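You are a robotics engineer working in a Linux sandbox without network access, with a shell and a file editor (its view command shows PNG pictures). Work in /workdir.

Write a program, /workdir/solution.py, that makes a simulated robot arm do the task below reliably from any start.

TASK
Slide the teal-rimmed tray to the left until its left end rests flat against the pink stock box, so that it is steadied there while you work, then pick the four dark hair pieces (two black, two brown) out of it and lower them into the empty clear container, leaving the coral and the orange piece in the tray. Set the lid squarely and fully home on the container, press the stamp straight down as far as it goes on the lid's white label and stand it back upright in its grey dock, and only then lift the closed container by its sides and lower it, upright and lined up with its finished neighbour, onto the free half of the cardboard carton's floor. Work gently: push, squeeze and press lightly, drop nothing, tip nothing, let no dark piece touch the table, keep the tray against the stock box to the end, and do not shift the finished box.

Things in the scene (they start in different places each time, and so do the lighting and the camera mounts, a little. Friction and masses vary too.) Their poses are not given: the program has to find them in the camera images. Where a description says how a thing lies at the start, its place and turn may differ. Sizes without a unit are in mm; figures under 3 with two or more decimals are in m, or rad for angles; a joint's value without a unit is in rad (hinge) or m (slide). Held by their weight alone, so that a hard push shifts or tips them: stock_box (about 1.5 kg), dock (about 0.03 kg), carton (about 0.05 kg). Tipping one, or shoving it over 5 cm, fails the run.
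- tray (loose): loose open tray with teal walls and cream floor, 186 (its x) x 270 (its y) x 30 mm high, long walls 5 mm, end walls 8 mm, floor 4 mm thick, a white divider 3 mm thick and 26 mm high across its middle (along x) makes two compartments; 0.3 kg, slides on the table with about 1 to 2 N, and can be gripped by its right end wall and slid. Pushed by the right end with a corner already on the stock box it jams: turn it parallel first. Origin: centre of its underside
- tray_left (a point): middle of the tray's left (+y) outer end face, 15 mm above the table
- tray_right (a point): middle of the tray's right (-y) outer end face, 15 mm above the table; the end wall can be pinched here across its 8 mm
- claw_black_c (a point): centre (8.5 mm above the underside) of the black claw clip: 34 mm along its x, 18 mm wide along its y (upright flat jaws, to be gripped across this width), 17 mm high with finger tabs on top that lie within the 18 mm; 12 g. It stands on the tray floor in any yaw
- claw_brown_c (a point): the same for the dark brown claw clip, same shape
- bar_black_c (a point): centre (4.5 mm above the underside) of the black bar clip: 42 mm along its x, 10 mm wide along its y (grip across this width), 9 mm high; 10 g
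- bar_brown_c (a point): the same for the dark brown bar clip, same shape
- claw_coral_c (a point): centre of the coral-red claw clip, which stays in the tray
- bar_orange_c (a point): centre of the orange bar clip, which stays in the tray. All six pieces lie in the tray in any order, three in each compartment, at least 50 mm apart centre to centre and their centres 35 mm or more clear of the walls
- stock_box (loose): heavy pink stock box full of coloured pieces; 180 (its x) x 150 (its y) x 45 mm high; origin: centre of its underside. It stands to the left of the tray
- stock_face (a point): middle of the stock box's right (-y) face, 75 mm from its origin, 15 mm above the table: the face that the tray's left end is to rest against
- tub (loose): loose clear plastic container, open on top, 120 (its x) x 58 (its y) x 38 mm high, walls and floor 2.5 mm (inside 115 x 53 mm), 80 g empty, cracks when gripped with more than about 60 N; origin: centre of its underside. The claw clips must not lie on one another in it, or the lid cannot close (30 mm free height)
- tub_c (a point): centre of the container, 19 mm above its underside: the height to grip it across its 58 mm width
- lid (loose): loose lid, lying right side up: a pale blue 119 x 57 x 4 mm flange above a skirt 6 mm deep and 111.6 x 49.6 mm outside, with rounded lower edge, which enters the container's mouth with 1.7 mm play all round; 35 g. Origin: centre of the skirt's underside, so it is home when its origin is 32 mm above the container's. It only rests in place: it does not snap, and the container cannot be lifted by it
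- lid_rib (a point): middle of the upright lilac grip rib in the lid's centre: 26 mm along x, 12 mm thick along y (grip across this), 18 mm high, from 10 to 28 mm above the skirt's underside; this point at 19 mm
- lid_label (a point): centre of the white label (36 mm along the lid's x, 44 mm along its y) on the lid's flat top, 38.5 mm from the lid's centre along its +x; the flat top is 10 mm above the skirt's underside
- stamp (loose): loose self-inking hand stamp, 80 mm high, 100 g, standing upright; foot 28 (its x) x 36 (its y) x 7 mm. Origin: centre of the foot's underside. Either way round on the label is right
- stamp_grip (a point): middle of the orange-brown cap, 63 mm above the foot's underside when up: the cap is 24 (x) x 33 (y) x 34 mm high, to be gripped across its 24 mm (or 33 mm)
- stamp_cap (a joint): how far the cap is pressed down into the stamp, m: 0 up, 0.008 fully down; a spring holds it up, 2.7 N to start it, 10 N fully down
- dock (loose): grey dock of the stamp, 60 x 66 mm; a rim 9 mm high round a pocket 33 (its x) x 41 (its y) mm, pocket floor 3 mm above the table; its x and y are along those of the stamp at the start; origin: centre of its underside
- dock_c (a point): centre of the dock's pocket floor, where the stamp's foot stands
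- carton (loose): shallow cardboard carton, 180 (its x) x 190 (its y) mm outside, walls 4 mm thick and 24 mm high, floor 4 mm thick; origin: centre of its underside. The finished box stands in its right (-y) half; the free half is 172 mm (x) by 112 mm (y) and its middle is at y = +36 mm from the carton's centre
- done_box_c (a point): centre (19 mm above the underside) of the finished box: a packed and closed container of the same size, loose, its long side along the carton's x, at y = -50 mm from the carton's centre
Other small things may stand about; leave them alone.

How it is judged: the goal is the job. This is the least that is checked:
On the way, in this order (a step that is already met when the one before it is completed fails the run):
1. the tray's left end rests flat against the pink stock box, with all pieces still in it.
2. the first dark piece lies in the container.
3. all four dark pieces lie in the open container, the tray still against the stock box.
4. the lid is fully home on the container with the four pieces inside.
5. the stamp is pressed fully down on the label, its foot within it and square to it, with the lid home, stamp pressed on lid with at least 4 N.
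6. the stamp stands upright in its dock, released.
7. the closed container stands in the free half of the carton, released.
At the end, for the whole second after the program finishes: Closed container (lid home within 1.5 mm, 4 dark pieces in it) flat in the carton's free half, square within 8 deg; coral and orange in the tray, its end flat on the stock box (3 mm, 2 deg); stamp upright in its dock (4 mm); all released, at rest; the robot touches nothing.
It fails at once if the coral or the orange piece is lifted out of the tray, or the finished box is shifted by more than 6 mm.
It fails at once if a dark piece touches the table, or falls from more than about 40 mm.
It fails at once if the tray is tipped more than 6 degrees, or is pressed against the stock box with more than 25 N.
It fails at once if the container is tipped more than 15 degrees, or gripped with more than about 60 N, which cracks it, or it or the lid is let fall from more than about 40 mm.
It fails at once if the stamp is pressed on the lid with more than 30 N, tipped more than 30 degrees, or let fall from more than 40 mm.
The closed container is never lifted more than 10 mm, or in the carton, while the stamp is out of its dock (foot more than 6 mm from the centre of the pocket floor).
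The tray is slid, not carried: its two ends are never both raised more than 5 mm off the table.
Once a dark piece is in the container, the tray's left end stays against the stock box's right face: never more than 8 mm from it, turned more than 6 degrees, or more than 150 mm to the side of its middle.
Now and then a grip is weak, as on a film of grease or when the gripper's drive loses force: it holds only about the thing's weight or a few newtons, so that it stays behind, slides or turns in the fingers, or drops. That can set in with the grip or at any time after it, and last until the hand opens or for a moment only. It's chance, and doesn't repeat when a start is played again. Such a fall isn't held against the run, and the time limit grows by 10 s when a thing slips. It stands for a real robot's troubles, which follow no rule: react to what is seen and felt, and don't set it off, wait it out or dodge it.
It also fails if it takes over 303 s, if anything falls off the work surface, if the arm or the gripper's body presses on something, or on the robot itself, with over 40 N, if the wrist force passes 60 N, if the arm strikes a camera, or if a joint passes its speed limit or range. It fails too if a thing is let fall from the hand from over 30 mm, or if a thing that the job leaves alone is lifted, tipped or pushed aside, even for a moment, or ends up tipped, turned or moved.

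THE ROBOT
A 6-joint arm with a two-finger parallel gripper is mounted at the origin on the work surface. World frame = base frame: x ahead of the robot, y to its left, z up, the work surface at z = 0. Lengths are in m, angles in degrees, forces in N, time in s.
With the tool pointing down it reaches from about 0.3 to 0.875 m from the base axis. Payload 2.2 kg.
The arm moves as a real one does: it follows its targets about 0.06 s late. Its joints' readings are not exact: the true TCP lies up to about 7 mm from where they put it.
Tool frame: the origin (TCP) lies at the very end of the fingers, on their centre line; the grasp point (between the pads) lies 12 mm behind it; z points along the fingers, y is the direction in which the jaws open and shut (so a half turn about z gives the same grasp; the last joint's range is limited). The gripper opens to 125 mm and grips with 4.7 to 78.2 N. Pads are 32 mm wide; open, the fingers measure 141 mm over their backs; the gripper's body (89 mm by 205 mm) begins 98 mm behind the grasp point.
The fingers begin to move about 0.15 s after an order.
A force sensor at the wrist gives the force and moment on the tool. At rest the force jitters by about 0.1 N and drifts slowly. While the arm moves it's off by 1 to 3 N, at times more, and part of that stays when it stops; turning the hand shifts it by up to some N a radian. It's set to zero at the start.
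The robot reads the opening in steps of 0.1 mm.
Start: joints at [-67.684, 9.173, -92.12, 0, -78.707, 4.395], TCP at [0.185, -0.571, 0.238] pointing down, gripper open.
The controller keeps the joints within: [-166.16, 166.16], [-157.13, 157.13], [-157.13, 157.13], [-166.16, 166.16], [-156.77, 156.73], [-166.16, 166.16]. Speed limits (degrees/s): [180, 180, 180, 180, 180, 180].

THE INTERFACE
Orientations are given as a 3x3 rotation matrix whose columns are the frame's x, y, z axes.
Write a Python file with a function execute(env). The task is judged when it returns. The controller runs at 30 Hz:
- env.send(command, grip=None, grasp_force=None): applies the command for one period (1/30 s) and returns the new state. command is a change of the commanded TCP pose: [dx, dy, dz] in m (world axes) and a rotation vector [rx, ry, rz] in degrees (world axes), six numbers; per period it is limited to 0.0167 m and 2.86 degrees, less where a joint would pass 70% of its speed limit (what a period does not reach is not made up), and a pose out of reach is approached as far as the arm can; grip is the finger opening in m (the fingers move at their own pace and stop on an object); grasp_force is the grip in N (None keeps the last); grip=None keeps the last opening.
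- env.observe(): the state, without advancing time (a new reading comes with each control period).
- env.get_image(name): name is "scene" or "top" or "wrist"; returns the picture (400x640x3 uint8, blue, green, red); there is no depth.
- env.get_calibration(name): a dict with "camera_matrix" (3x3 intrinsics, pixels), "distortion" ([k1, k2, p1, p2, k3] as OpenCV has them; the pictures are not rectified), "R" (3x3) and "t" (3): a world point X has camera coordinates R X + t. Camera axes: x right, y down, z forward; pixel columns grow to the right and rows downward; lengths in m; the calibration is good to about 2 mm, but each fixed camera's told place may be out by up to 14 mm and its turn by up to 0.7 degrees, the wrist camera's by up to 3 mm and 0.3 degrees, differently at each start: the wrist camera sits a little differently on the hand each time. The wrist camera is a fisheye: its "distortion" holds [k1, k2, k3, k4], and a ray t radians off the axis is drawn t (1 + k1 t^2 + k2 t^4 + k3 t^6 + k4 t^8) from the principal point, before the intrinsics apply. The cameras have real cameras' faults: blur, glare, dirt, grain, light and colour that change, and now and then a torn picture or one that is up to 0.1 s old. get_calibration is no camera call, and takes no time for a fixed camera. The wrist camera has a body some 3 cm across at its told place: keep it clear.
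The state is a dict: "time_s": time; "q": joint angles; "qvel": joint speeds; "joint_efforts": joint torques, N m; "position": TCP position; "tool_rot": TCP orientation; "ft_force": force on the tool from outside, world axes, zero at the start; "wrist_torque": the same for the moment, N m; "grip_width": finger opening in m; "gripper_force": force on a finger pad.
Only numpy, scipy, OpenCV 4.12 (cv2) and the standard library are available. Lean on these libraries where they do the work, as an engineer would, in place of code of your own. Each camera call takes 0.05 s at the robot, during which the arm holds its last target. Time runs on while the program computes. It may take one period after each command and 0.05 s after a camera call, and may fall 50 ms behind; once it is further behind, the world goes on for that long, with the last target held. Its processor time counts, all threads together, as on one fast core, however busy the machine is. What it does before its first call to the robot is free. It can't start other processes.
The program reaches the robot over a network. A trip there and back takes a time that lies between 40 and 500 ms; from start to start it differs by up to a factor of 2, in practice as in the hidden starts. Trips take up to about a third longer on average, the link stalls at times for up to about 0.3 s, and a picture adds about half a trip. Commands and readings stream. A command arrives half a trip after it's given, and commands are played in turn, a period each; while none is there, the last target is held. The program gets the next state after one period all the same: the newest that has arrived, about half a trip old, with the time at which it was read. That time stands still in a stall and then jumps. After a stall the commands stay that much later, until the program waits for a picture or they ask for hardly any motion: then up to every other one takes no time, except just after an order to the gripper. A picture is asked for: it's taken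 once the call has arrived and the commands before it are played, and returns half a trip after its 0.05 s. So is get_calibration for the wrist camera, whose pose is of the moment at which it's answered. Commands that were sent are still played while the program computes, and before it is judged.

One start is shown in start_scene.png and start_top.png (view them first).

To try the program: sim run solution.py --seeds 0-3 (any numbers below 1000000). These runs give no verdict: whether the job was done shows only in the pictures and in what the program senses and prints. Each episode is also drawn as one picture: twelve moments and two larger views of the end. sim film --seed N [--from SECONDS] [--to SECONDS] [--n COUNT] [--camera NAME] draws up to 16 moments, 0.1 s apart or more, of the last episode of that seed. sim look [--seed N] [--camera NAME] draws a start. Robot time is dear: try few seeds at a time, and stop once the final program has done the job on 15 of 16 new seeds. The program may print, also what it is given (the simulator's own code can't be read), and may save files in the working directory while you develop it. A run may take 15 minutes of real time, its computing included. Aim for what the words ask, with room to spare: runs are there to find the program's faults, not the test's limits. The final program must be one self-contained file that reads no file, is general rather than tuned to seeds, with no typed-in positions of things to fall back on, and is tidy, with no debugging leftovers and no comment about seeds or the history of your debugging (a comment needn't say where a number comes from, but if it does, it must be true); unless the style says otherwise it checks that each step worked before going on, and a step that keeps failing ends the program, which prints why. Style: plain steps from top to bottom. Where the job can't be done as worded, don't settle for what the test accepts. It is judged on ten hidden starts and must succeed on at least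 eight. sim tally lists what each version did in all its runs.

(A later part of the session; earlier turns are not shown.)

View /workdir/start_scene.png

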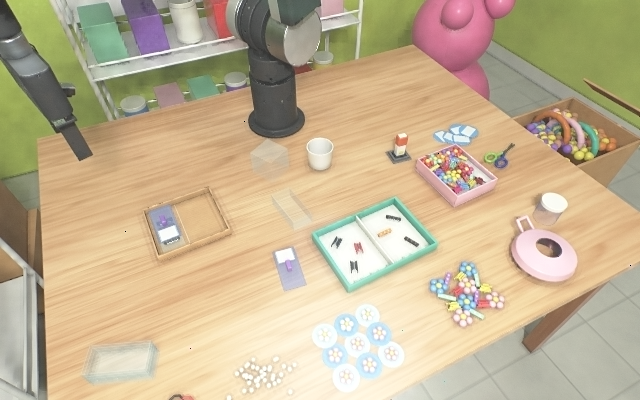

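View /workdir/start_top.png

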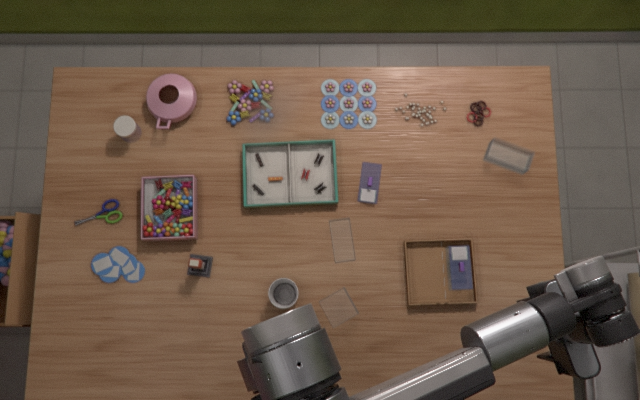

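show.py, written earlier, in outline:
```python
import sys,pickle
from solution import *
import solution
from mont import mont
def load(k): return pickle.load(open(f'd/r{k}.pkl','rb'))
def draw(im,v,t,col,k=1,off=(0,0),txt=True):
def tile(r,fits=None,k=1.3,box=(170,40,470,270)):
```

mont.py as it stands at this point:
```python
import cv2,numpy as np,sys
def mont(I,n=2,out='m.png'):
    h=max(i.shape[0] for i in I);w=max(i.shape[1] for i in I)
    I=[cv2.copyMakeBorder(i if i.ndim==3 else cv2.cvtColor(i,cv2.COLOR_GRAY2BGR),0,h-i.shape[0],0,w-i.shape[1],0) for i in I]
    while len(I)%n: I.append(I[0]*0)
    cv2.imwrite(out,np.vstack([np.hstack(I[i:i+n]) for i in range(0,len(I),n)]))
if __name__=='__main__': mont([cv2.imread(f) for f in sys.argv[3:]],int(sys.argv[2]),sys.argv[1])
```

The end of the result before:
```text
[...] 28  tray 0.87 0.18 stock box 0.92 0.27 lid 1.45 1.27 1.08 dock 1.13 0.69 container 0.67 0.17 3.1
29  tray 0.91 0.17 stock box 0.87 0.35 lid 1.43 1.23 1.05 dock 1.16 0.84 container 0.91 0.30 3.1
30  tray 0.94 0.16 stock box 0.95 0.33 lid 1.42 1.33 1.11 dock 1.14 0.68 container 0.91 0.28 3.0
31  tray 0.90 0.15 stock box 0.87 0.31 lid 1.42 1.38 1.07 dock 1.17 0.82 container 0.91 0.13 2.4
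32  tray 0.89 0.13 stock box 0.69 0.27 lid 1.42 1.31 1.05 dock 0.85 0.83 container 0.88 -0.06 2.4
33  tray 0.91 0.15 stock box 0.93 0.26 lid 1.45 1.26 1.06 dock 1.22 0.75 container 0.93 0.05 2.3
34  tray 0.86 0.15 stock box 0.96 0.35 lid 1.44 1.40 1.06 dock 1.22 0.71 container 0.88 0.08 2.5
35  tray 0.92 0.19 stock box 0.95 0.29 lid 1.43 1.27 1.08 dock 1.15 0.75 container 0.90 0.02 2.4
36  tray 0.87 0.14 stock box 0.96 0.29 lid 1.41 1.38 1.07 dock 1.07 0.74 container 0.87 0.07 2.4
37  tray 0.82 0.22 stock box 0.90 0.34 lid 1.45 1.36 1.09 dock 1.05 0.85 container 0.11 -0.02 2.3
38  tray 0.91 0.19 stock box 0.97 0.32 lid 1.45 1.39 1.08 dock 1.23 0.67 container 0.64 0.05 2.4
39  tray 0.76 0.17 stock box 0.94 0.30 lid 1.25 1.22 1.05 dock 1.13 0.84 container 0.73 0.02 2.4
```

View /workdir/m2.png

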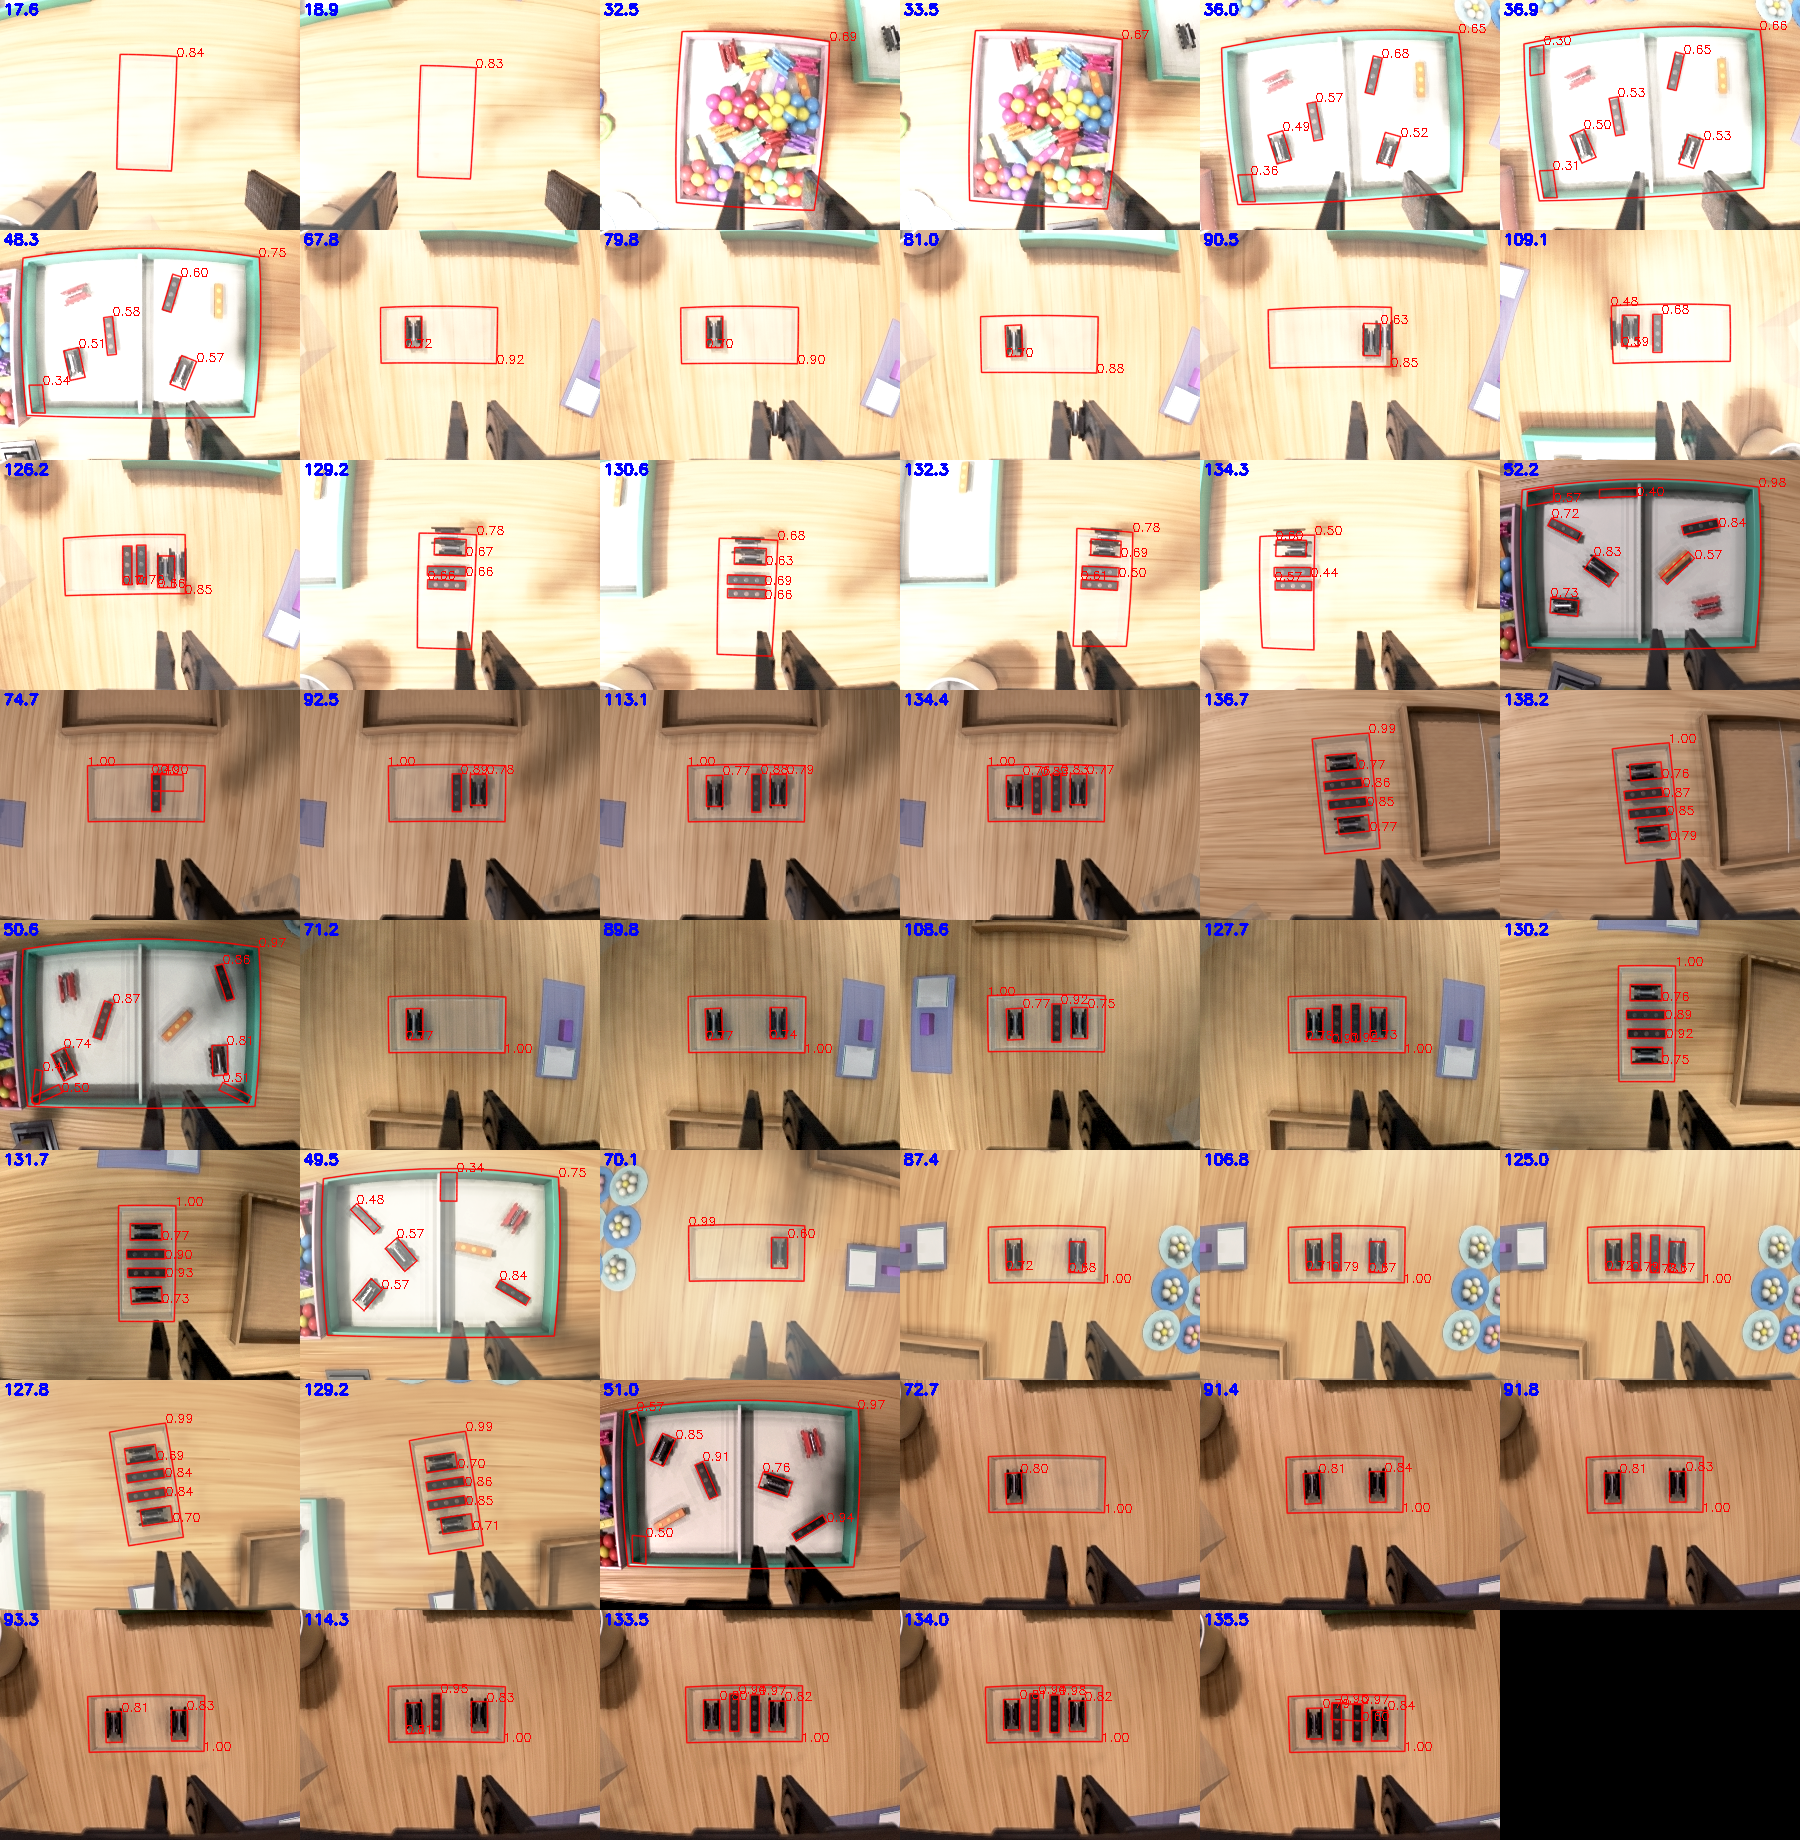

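```bash
cd /workdir; cat > t6.py <<'E'
from show import *
K=sys.argv[1:];rng=np.random.default_rng(0)
def burn(im,target):
    lin=(im/255.)**2.2; g=target/np.median(lin[100:200,250:400,1]); x=lin*g
    x=x/(1+x**6)**(1/6); return np.uint8(np.clip(255*x**(1/2.2)+rng.normal(0,.7,im.shape)+.5,0,255))
cases=[]
for k in K:
    D=load(k)
    for r in D['views']:
        if len(r['fits'])!=1 or r['t']>145:continue
        f=r['fits'][0];o=Thing(SH[f[0]],*f[1:]);v=mk(D,r)
        if f[0]=='container':
            if k=='64948':
                if r['t']<85:cases.append((v,replace(o,xy=np.array([.4068,-.1188]),z=-.004),0))
            else:
                o=measure(v,o,.01,3)
                for tg in(1.1,1.45):cases.append((mk(D,dict(r,im=burn(r['im'],tg))),o,tg))
        if f[0]=='tray' and r['t']>45:
            for sh in(CLAW,BAR):
              for p in search(v,sh,o.xy,.15,range(-90,90,6),.004,.0012,10):
                if o.distance(p.xy)<-.009:
                    fl=lambda c:np.median(patch(v,p,c,.004,3)); d=np.percentile(patch(v,p,DARK,.012,.8),65)-fl(DARK)
                    print(k,sh.name[:3],o.local(p.xy)*1e3,'dk %.2f d %.2f red %.2f teal %.2f'%(darkness(v,p),d,np.percentile(patch(v,p,RED,.012,.9),85)-fl(RED),np.median(patch(v,p,TEAL,.012,.8))-np.median(patch(v,o,TEAL,.004,.7))))
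for name,col,st in(('blue',BLUE,.04),('blue.06',BLUE,.07),('rose',ROSE,.05),('rose2',(2,-2,1,-1),.06),('rose2b',(2,-2,1,-1),.1),('dk',(1.5,-1.3,.5,-1),.06)):
  for hd in(.01,.004):
    sh=replace(TUB,colour=col,step=st);E={}
    for v,o,tg in cases:
        n=measure(v,replace(o,shape=sh,z=0,xy=o.xy+.005),.045,10,hd);E.setdefault(tg,[]).append((np.linalg.norm(n.xy-o.xy)*1e3,n.score))
    print(name,hd,[(tg,np.percentile(np.array(e)[:,0],[50,90,100]),round(float(np.array(e)[:,1].min()),2)) for tg,e in E.items()])
E
python3 t6.py 64948 53964 28735 16607 53481
```

```text
64948 cla [-41.8 -47.7] dk 0.65 d 0.65 red 0.06 teal -0.04
64948 cla [-31.5  73.3] dk 0.54 d 0.54 red 0.04 teal -0.02
64948 cla [ 42.8 -35.2] dk 0.50 d 0.50 red 0.04 teal -0.02
64948 cla [-3.2 31.7] dk 0.35 d 0.35 red 0.08 teal -0.05
64948 cla [-74.1 121.6] dk 0.27 d 0.39 red 0.03 teal 0.13
64948 cla [45.6 70.2] dk 0.00 d 0.34 red 0.34 teal -0.23
64948 bar [ 43.4 -35.3] dk 0.56 d 0.56 red 0.04 teal -0.03
64948 bar [-3.1 32.3] dk 0.40 d 0.40 red 0.08 teal -0.06
64948 bar [-42.8 -24.4] dk -0.33 d 0.11 red 0.05 teal -0.00
64948 bar [ 38.4 -89. ] dk 0.00 d 0.16 red 0.34 teal -0.14
64948 bar [ 60.8 -23. ] dk 0.06 d 0.10 red 0.03 teal -0.00
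64948 bar [-35.2 102.3] dk 0.00 d -0.14 red 0.03 teal 0.00
53964 cla [-6.3 42.8] dk 1.36 d 1.40 red 0.00 teal -0.01
53964 cla [-46.6  85. ] dk 1.18 d 1.19 red 0.03 teal -0.02
53964 cla [ 41.3 -69.1] dk 1.17 d 1.21 red 0.00 teal -0.00
53964 cla [-48.8 -77.1] dk 0.00 d 0.94 red 0.76 teal -0.55
53964 cla [43. 85.] dk 0.74 d 0.79 red 0.04 teal -0.03
53964 cla [ 83.3 -19. ] dk 0.18 d 0.72 red -0.01 teal 0.10
53964 cla [ -1.5 -39. ] dk 0.00 d 0.45 red 0.59 teal -0.29
53964 bar [ 41.8 -69.2] dk 1.28 d 1.26 red -0.00 teal -0.00
53964 bar [41.  84.7] dk 0.82 d 0.75 red 0.05 teal -0.04
53964 bar [-5.9 43. ] dk 1.23 d 1.34 red 0.00 teal -0.01
53964 bar [-45.2  84.4] dk 0.98 d 1.04 red 0.02 teal -0.01
53964 bar [ -7.2 -42.7] dk 0.70 d 0.84 red 0.50 teal -0.07
53964 bar [ 83.9 -21.8] dk 0.52 d 0.69 red -0.01 teal 0.13
53964 bar [83.3 23.1] dk 0.27 d 0.71 red -0.00 teal 0.10
53964 bar [-54.7 104.2] dk 0.00 d 0.32 red 0.01 teal 0.00
53964 bar [ 73.8 124.1] dk 0.36 d 0.88 red -0.05 teal 0.29
28735 cla [-39.2 -89.5] dk 1.23 d 1.14 red 0.20 teal -0.12
28735 cla [-44.4  86.7] dk 1.02 d 0.93 red 0.18 teal -0.08
28735 cla [43.1 80.6] dk 0.00 d 0.95 red 0.68 teal -0.49
28735 cla [ 48.5 -93.9] dk 0.94 d 1.04 red 0.03 teal 0.01
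28735 cla [ 4.7 40.5] dk 0.84 d 0.87 red 0.20 teal -0.16
28735 cla [ -79.6 -114.2] dk 0.49 d 0.58 red -0.03 teal 0.10
28735 cla [-77.8  20. ] dk 0.05 d 0.44 red 0.04 teal -0.02
28735 cla [-82.5 113.7] dk 0.39 d 0.36 red -0.02 teal 0.12
28735 cla [  3.3 -44.4] dk 0.00 d 0.40 red 0.54 teal -0.25
28735 bar [ 49.6 -95.9] dk 1.04 d 1.00 red 0.03 teal 0.01
28735 bar [ 3.5 40.3] dk 0.87 d 0.91 red 0.20 teal -0.18
28735 bar [ -2.2 -41. ] dk 0.00 d 0.29 red 0.57 teal -0.33
28735 bar [-40.1 -88.6] dk 1.11 d 1.08 red 0.20 teal -0.10
28735 bar [-43.4  85.4] dk 0.60 d 0.83 red 0.19 teal -0.08
28735 bar [44.2 79.8] dk 0.00 d 0.86 red 0.67 teal -0.48
28735 bar [-81.8 112.8] dk 0.43 d 0.53 red -0.02 teal 0.04
28735 bar [-71.5 123.4] dk 0.30 d 0.26 red -0.03 teal 0.18
28735 bar [ -79.3 -111.1] dk 0.48 d 0.56 red -0.03 teal 0.07
28735 bar [ 69.7 121.8] dk 0.00 d 0.41 red -0.02 teal 0.28
16607 cla [-43.6 -83.8] dk 0.72 d 0.76 red 0.02 teal -0.01
16607 cla [-44.9  81.6] dk 0.61 d 0.58 red 0.00 teal 0.01
16607 cla [-1.5 40.7] dk 0.51 d 0.53 red -0.00 teal 0.01
16607 cla [ 39.2 -87.8] dk 0.00 d 0.61 red 0.48 teal -0.29
16607 cla [74. -9.] dk 0.26 d 0.36 red -0.01 teal 0.02
16607 cla [41.1 81.1] dk 0.37 d 0.37 red 0.01 teal 0.00
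16607 cla [  4.5 -17.8] dk 0.16 d 0.33 red 0.28 teal -0.04
16607 cla [-74.5 117.9] dk 0.19 d 0.38 red -0.01 teal 0.04
16607 cla [ 81.4 125.5] dk 0.07 d 0.38 red -0.05 teal 0.11
16607 cla [  3.4 -45.5] dk 0.00 d 0.23 red 0.35 teal -0.16
16607 bar [-44.4 -83.7] dk 0.77 d 0.77 red 0.02 teal -0.00
16607 bar [40.9 85.2] dk 0.38 d 0.22 red 0.02 teal -0.01
16607 bar [ -50.7 -110.1] dk 0.00 d 0.16 red 0.01 teal 0.00
16607 bar [-71.3  83.1] dk -0.04 d 0.07 red 0.01 teal -0.00
16607 bar [-66.2 -96.9] dk 0.01 d 0.28 red 0.02 teal -0.00
16607 bar [-19.4 -63.8] dk -0.17 d 0.04 red 0.02 teal -0.00
53481 cla [42.2 86.5] dk 1.46 d 1.53 red 0.05 teal -0.03
53481 cla [ -0.8 -41. ] dk 1.50 d 1.42 red 0.10 teal -0.07
53481 cla [ 48.5 -81.9] dk 0.00 d 0.79 red 0.82 teal -0.64
53481 cla [ 5.1 36.4] dk 1.05 d 1.09 red 0.08 teal -0.06
53481 cla [-47.4 -80.2] dk 1.14 d 1.30 red 0.04 teal -0.02
53481 cla [-75.  121.1] dk 0.50 d 0.80 red -0.01 teal 0.12
53481 bar [ 4.9 37. ] dk 1.09 d 1.13 red 0.09 teal -0.08
53481 bar [-48.9 -80.8] dk 1.17 d 0.92 red 0.05 teal -0.03
53481 bar [40.2 85.5] dk 1.13 d 1.37 red 0.06 teal -0.02
53481 bar [ 71.6 121. ] dk 0.57 d 0.71 red -0.02 teal 0.19
53481 bar [  4.4 -19. ] dk 0.12 d 0.61 red 0.05 teal -0.01
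53481 bar [-72.4 123.3] dk 0.42 d 0.86 red -0.02 teal 0.23
53481 bar [ 38.8 105.1] dk 0.18 d 0.24 red 0.02 teal 0.00
blue 0.01 [(0, array([0.5, 2.4, 3.3]), 0.83), (1.1, array([ 0.5,  0.9, 37.2]), 0.45), (1.45, array([ 9.8, 38.2, 43.6]), 0.27)]
blue 0.004 [(0, array([0.5, 1. , 1.1]), 0.83), (1.1, array([ 0.5,  1. , 37.3]), 0.46), (1.45, array([ 9. , 38.2, 44. ]), 0.3)]
blue.06 0.01 [(0, array([0.5, 1.2, 1.3]), 0.61), (1.1, array([ 0.5,  0.9, 37.3]), 0.33), (1.45, array([ 9.7, 37.8, 43.6]), 0.19)]
blue.06 0.004 [(0, array([0.4, 1. , 1.1]), 0.59), (1.1, array([ 0.5,  1. , 37.3]), 0.33), (1.45, array([ 9.3, 37.8, 44. ]), 0.2)]
rose 0.01 [(0, array([0.4, 1.2, 1.4]), 0.86), (1.1, array([ 0.4,  0.9, 43.3]), 0.47), (1.45, array([10.4, 38.2, 43.9]), 0.3)]
rose 0.004 [(0, array([0.4, 1.1, 1.2]), 0.86), (1.1, array([ 0.4,  1. , 38.9]), 0.38), (1.45, array([10.1, 38.3, 44.2]), 0.33)]
rose2 0.01 [(0, array([0.4, 1.2, 1.4]), 0.87), (1.1, array([ 0.4,  0.8, 43.5]), 0.43), (1.45, array([10.2, 38.1, 43.7]), 0.28)]
rose2 0.004 [(0, array([0.6, 1.6, 2. ]), 0.81), (1.1, array([ 0.4,  0.9, 41. ]), 0.44), (1.45, array([10.1, 38.2, 44.2]), 0.3)]
rose2b 0.01 [(0, array([0.5, 1.2, 1.4]), 0.68), (1.1, array([ 0.4,  0.9, 43.5]), 0.4), (1.45, array([10.2, 38.2, 44. ]), 0.23)]
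rose2b 0.004 [(0, array([0.6, 1.7, 2. ]), 0.61), (1.1, array([ 0.4,  0.9, 41. ]), 0.34), (1.45, array([ 9.7, 38.3, 44. ]), 0.25)]
dk 0.01 [(0, array([0.5, 2.3, 3.2]), 0.83), (1.1, array([ 0.4,  0.8, 45.3]), 0.53), (1.45, array([ 8.6, 41.5, 48.4]), 0.29)]
dk 0.004 [(0, array([0.4, 0.9, 1.1]), 0.82), (1.1, array([ 0.4,  1. , 41.3]), 0.56), (1.45, array([ 8.5, 41.2, 44.6]), 0.28)]
```

```bash
cd /workdir; for s in $(seq 8 59); do f=$(sim look --seed $s --camera wrist | awk '{print $2}'); cp $f L/wrist_$s.png; done
python3 -c "
from mont import *
I={s:cv2.imread(f'L/wrist_{s}.png') for s in range(60)}
m={s:np.median(i[100:200,250:400].reshape(-1,3),0) for s,i in I.items()}
o=sorted(m,key=lambda s:-m[s][1]);print([(s,m[s].astype(int).tolist()) for s in o])
mont([I[s][20:300,30:480] for s in o[:8]+o[-4:]],4)"
```

View /workdir/m.png

```text
[(23, [240, 255, 255]), (24, [250, 255, 255]), (35, [229, 255, 255]), (0, [226, 252, 255]), (53, [219, 252, 255]), (45, [227, 243, 253]), (58, [219, 243, 253]), (55, [202, 242, 255]), (51, [201, 240, 254]), (15, [221, 238, 255]), (6, [212, 237, 255]), (34, [165, 233, 254]), (43, [183, 233, 254]), (4, [183, 232, 255]), (36, [172, 232, 255]), (10, [180, 231, 255]), (13, [184, 231, 254]), (11, [174, 227, 254]), (26, [187, 227, 250]), (27, [184, 224, 253]), (29, [176, 224, 248]), (46, [169, 223, 251]), (37, [180, 222, 248]), (49, [169, 222, 250]), (42, [176, 221, 251]), (8, [182, 219, 250]), (39, [166, 218, 245]), (40, [171, 217, 242]), (2, [178, 216, 241]), (16, [181, 216, 243]), (30, [168, 214, 245]), (56, [166, 208, 245]), (14, [168, 205, 244]), (33, [135, 183, 222]), (47, [141, 181, 227]), (9, [147, 176, 222]), (57, [141, 176, 214]), (7, [138, 170, 192]), (28, [127, 158, 193]), (25, [111, 154, 212]), (3, [117, 151, 190]), (59, [113, 150, 192]), (50, [103, 143, 172]), (38, [91, 130, 161]), (32, [93, 128, 157]), (52, [93, 124, 159]), (17, [70, 109, 144]), (31, [69, 102, 125]), (41, [75, 99, 132]), (18, [78, 98, 113]), (44, [69, 98, 123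]), (54, [69, 98, 118]), (20, [74, 96, 116]), (1, [70, 93, 113]), (48, [73, 93, 110]), (19, [68, 89, 112]), (12, [67, 86, 108]), (21, [53, 78, 108]), (22, [62, 77, 98]), (5, [51, 71, 96])]
```

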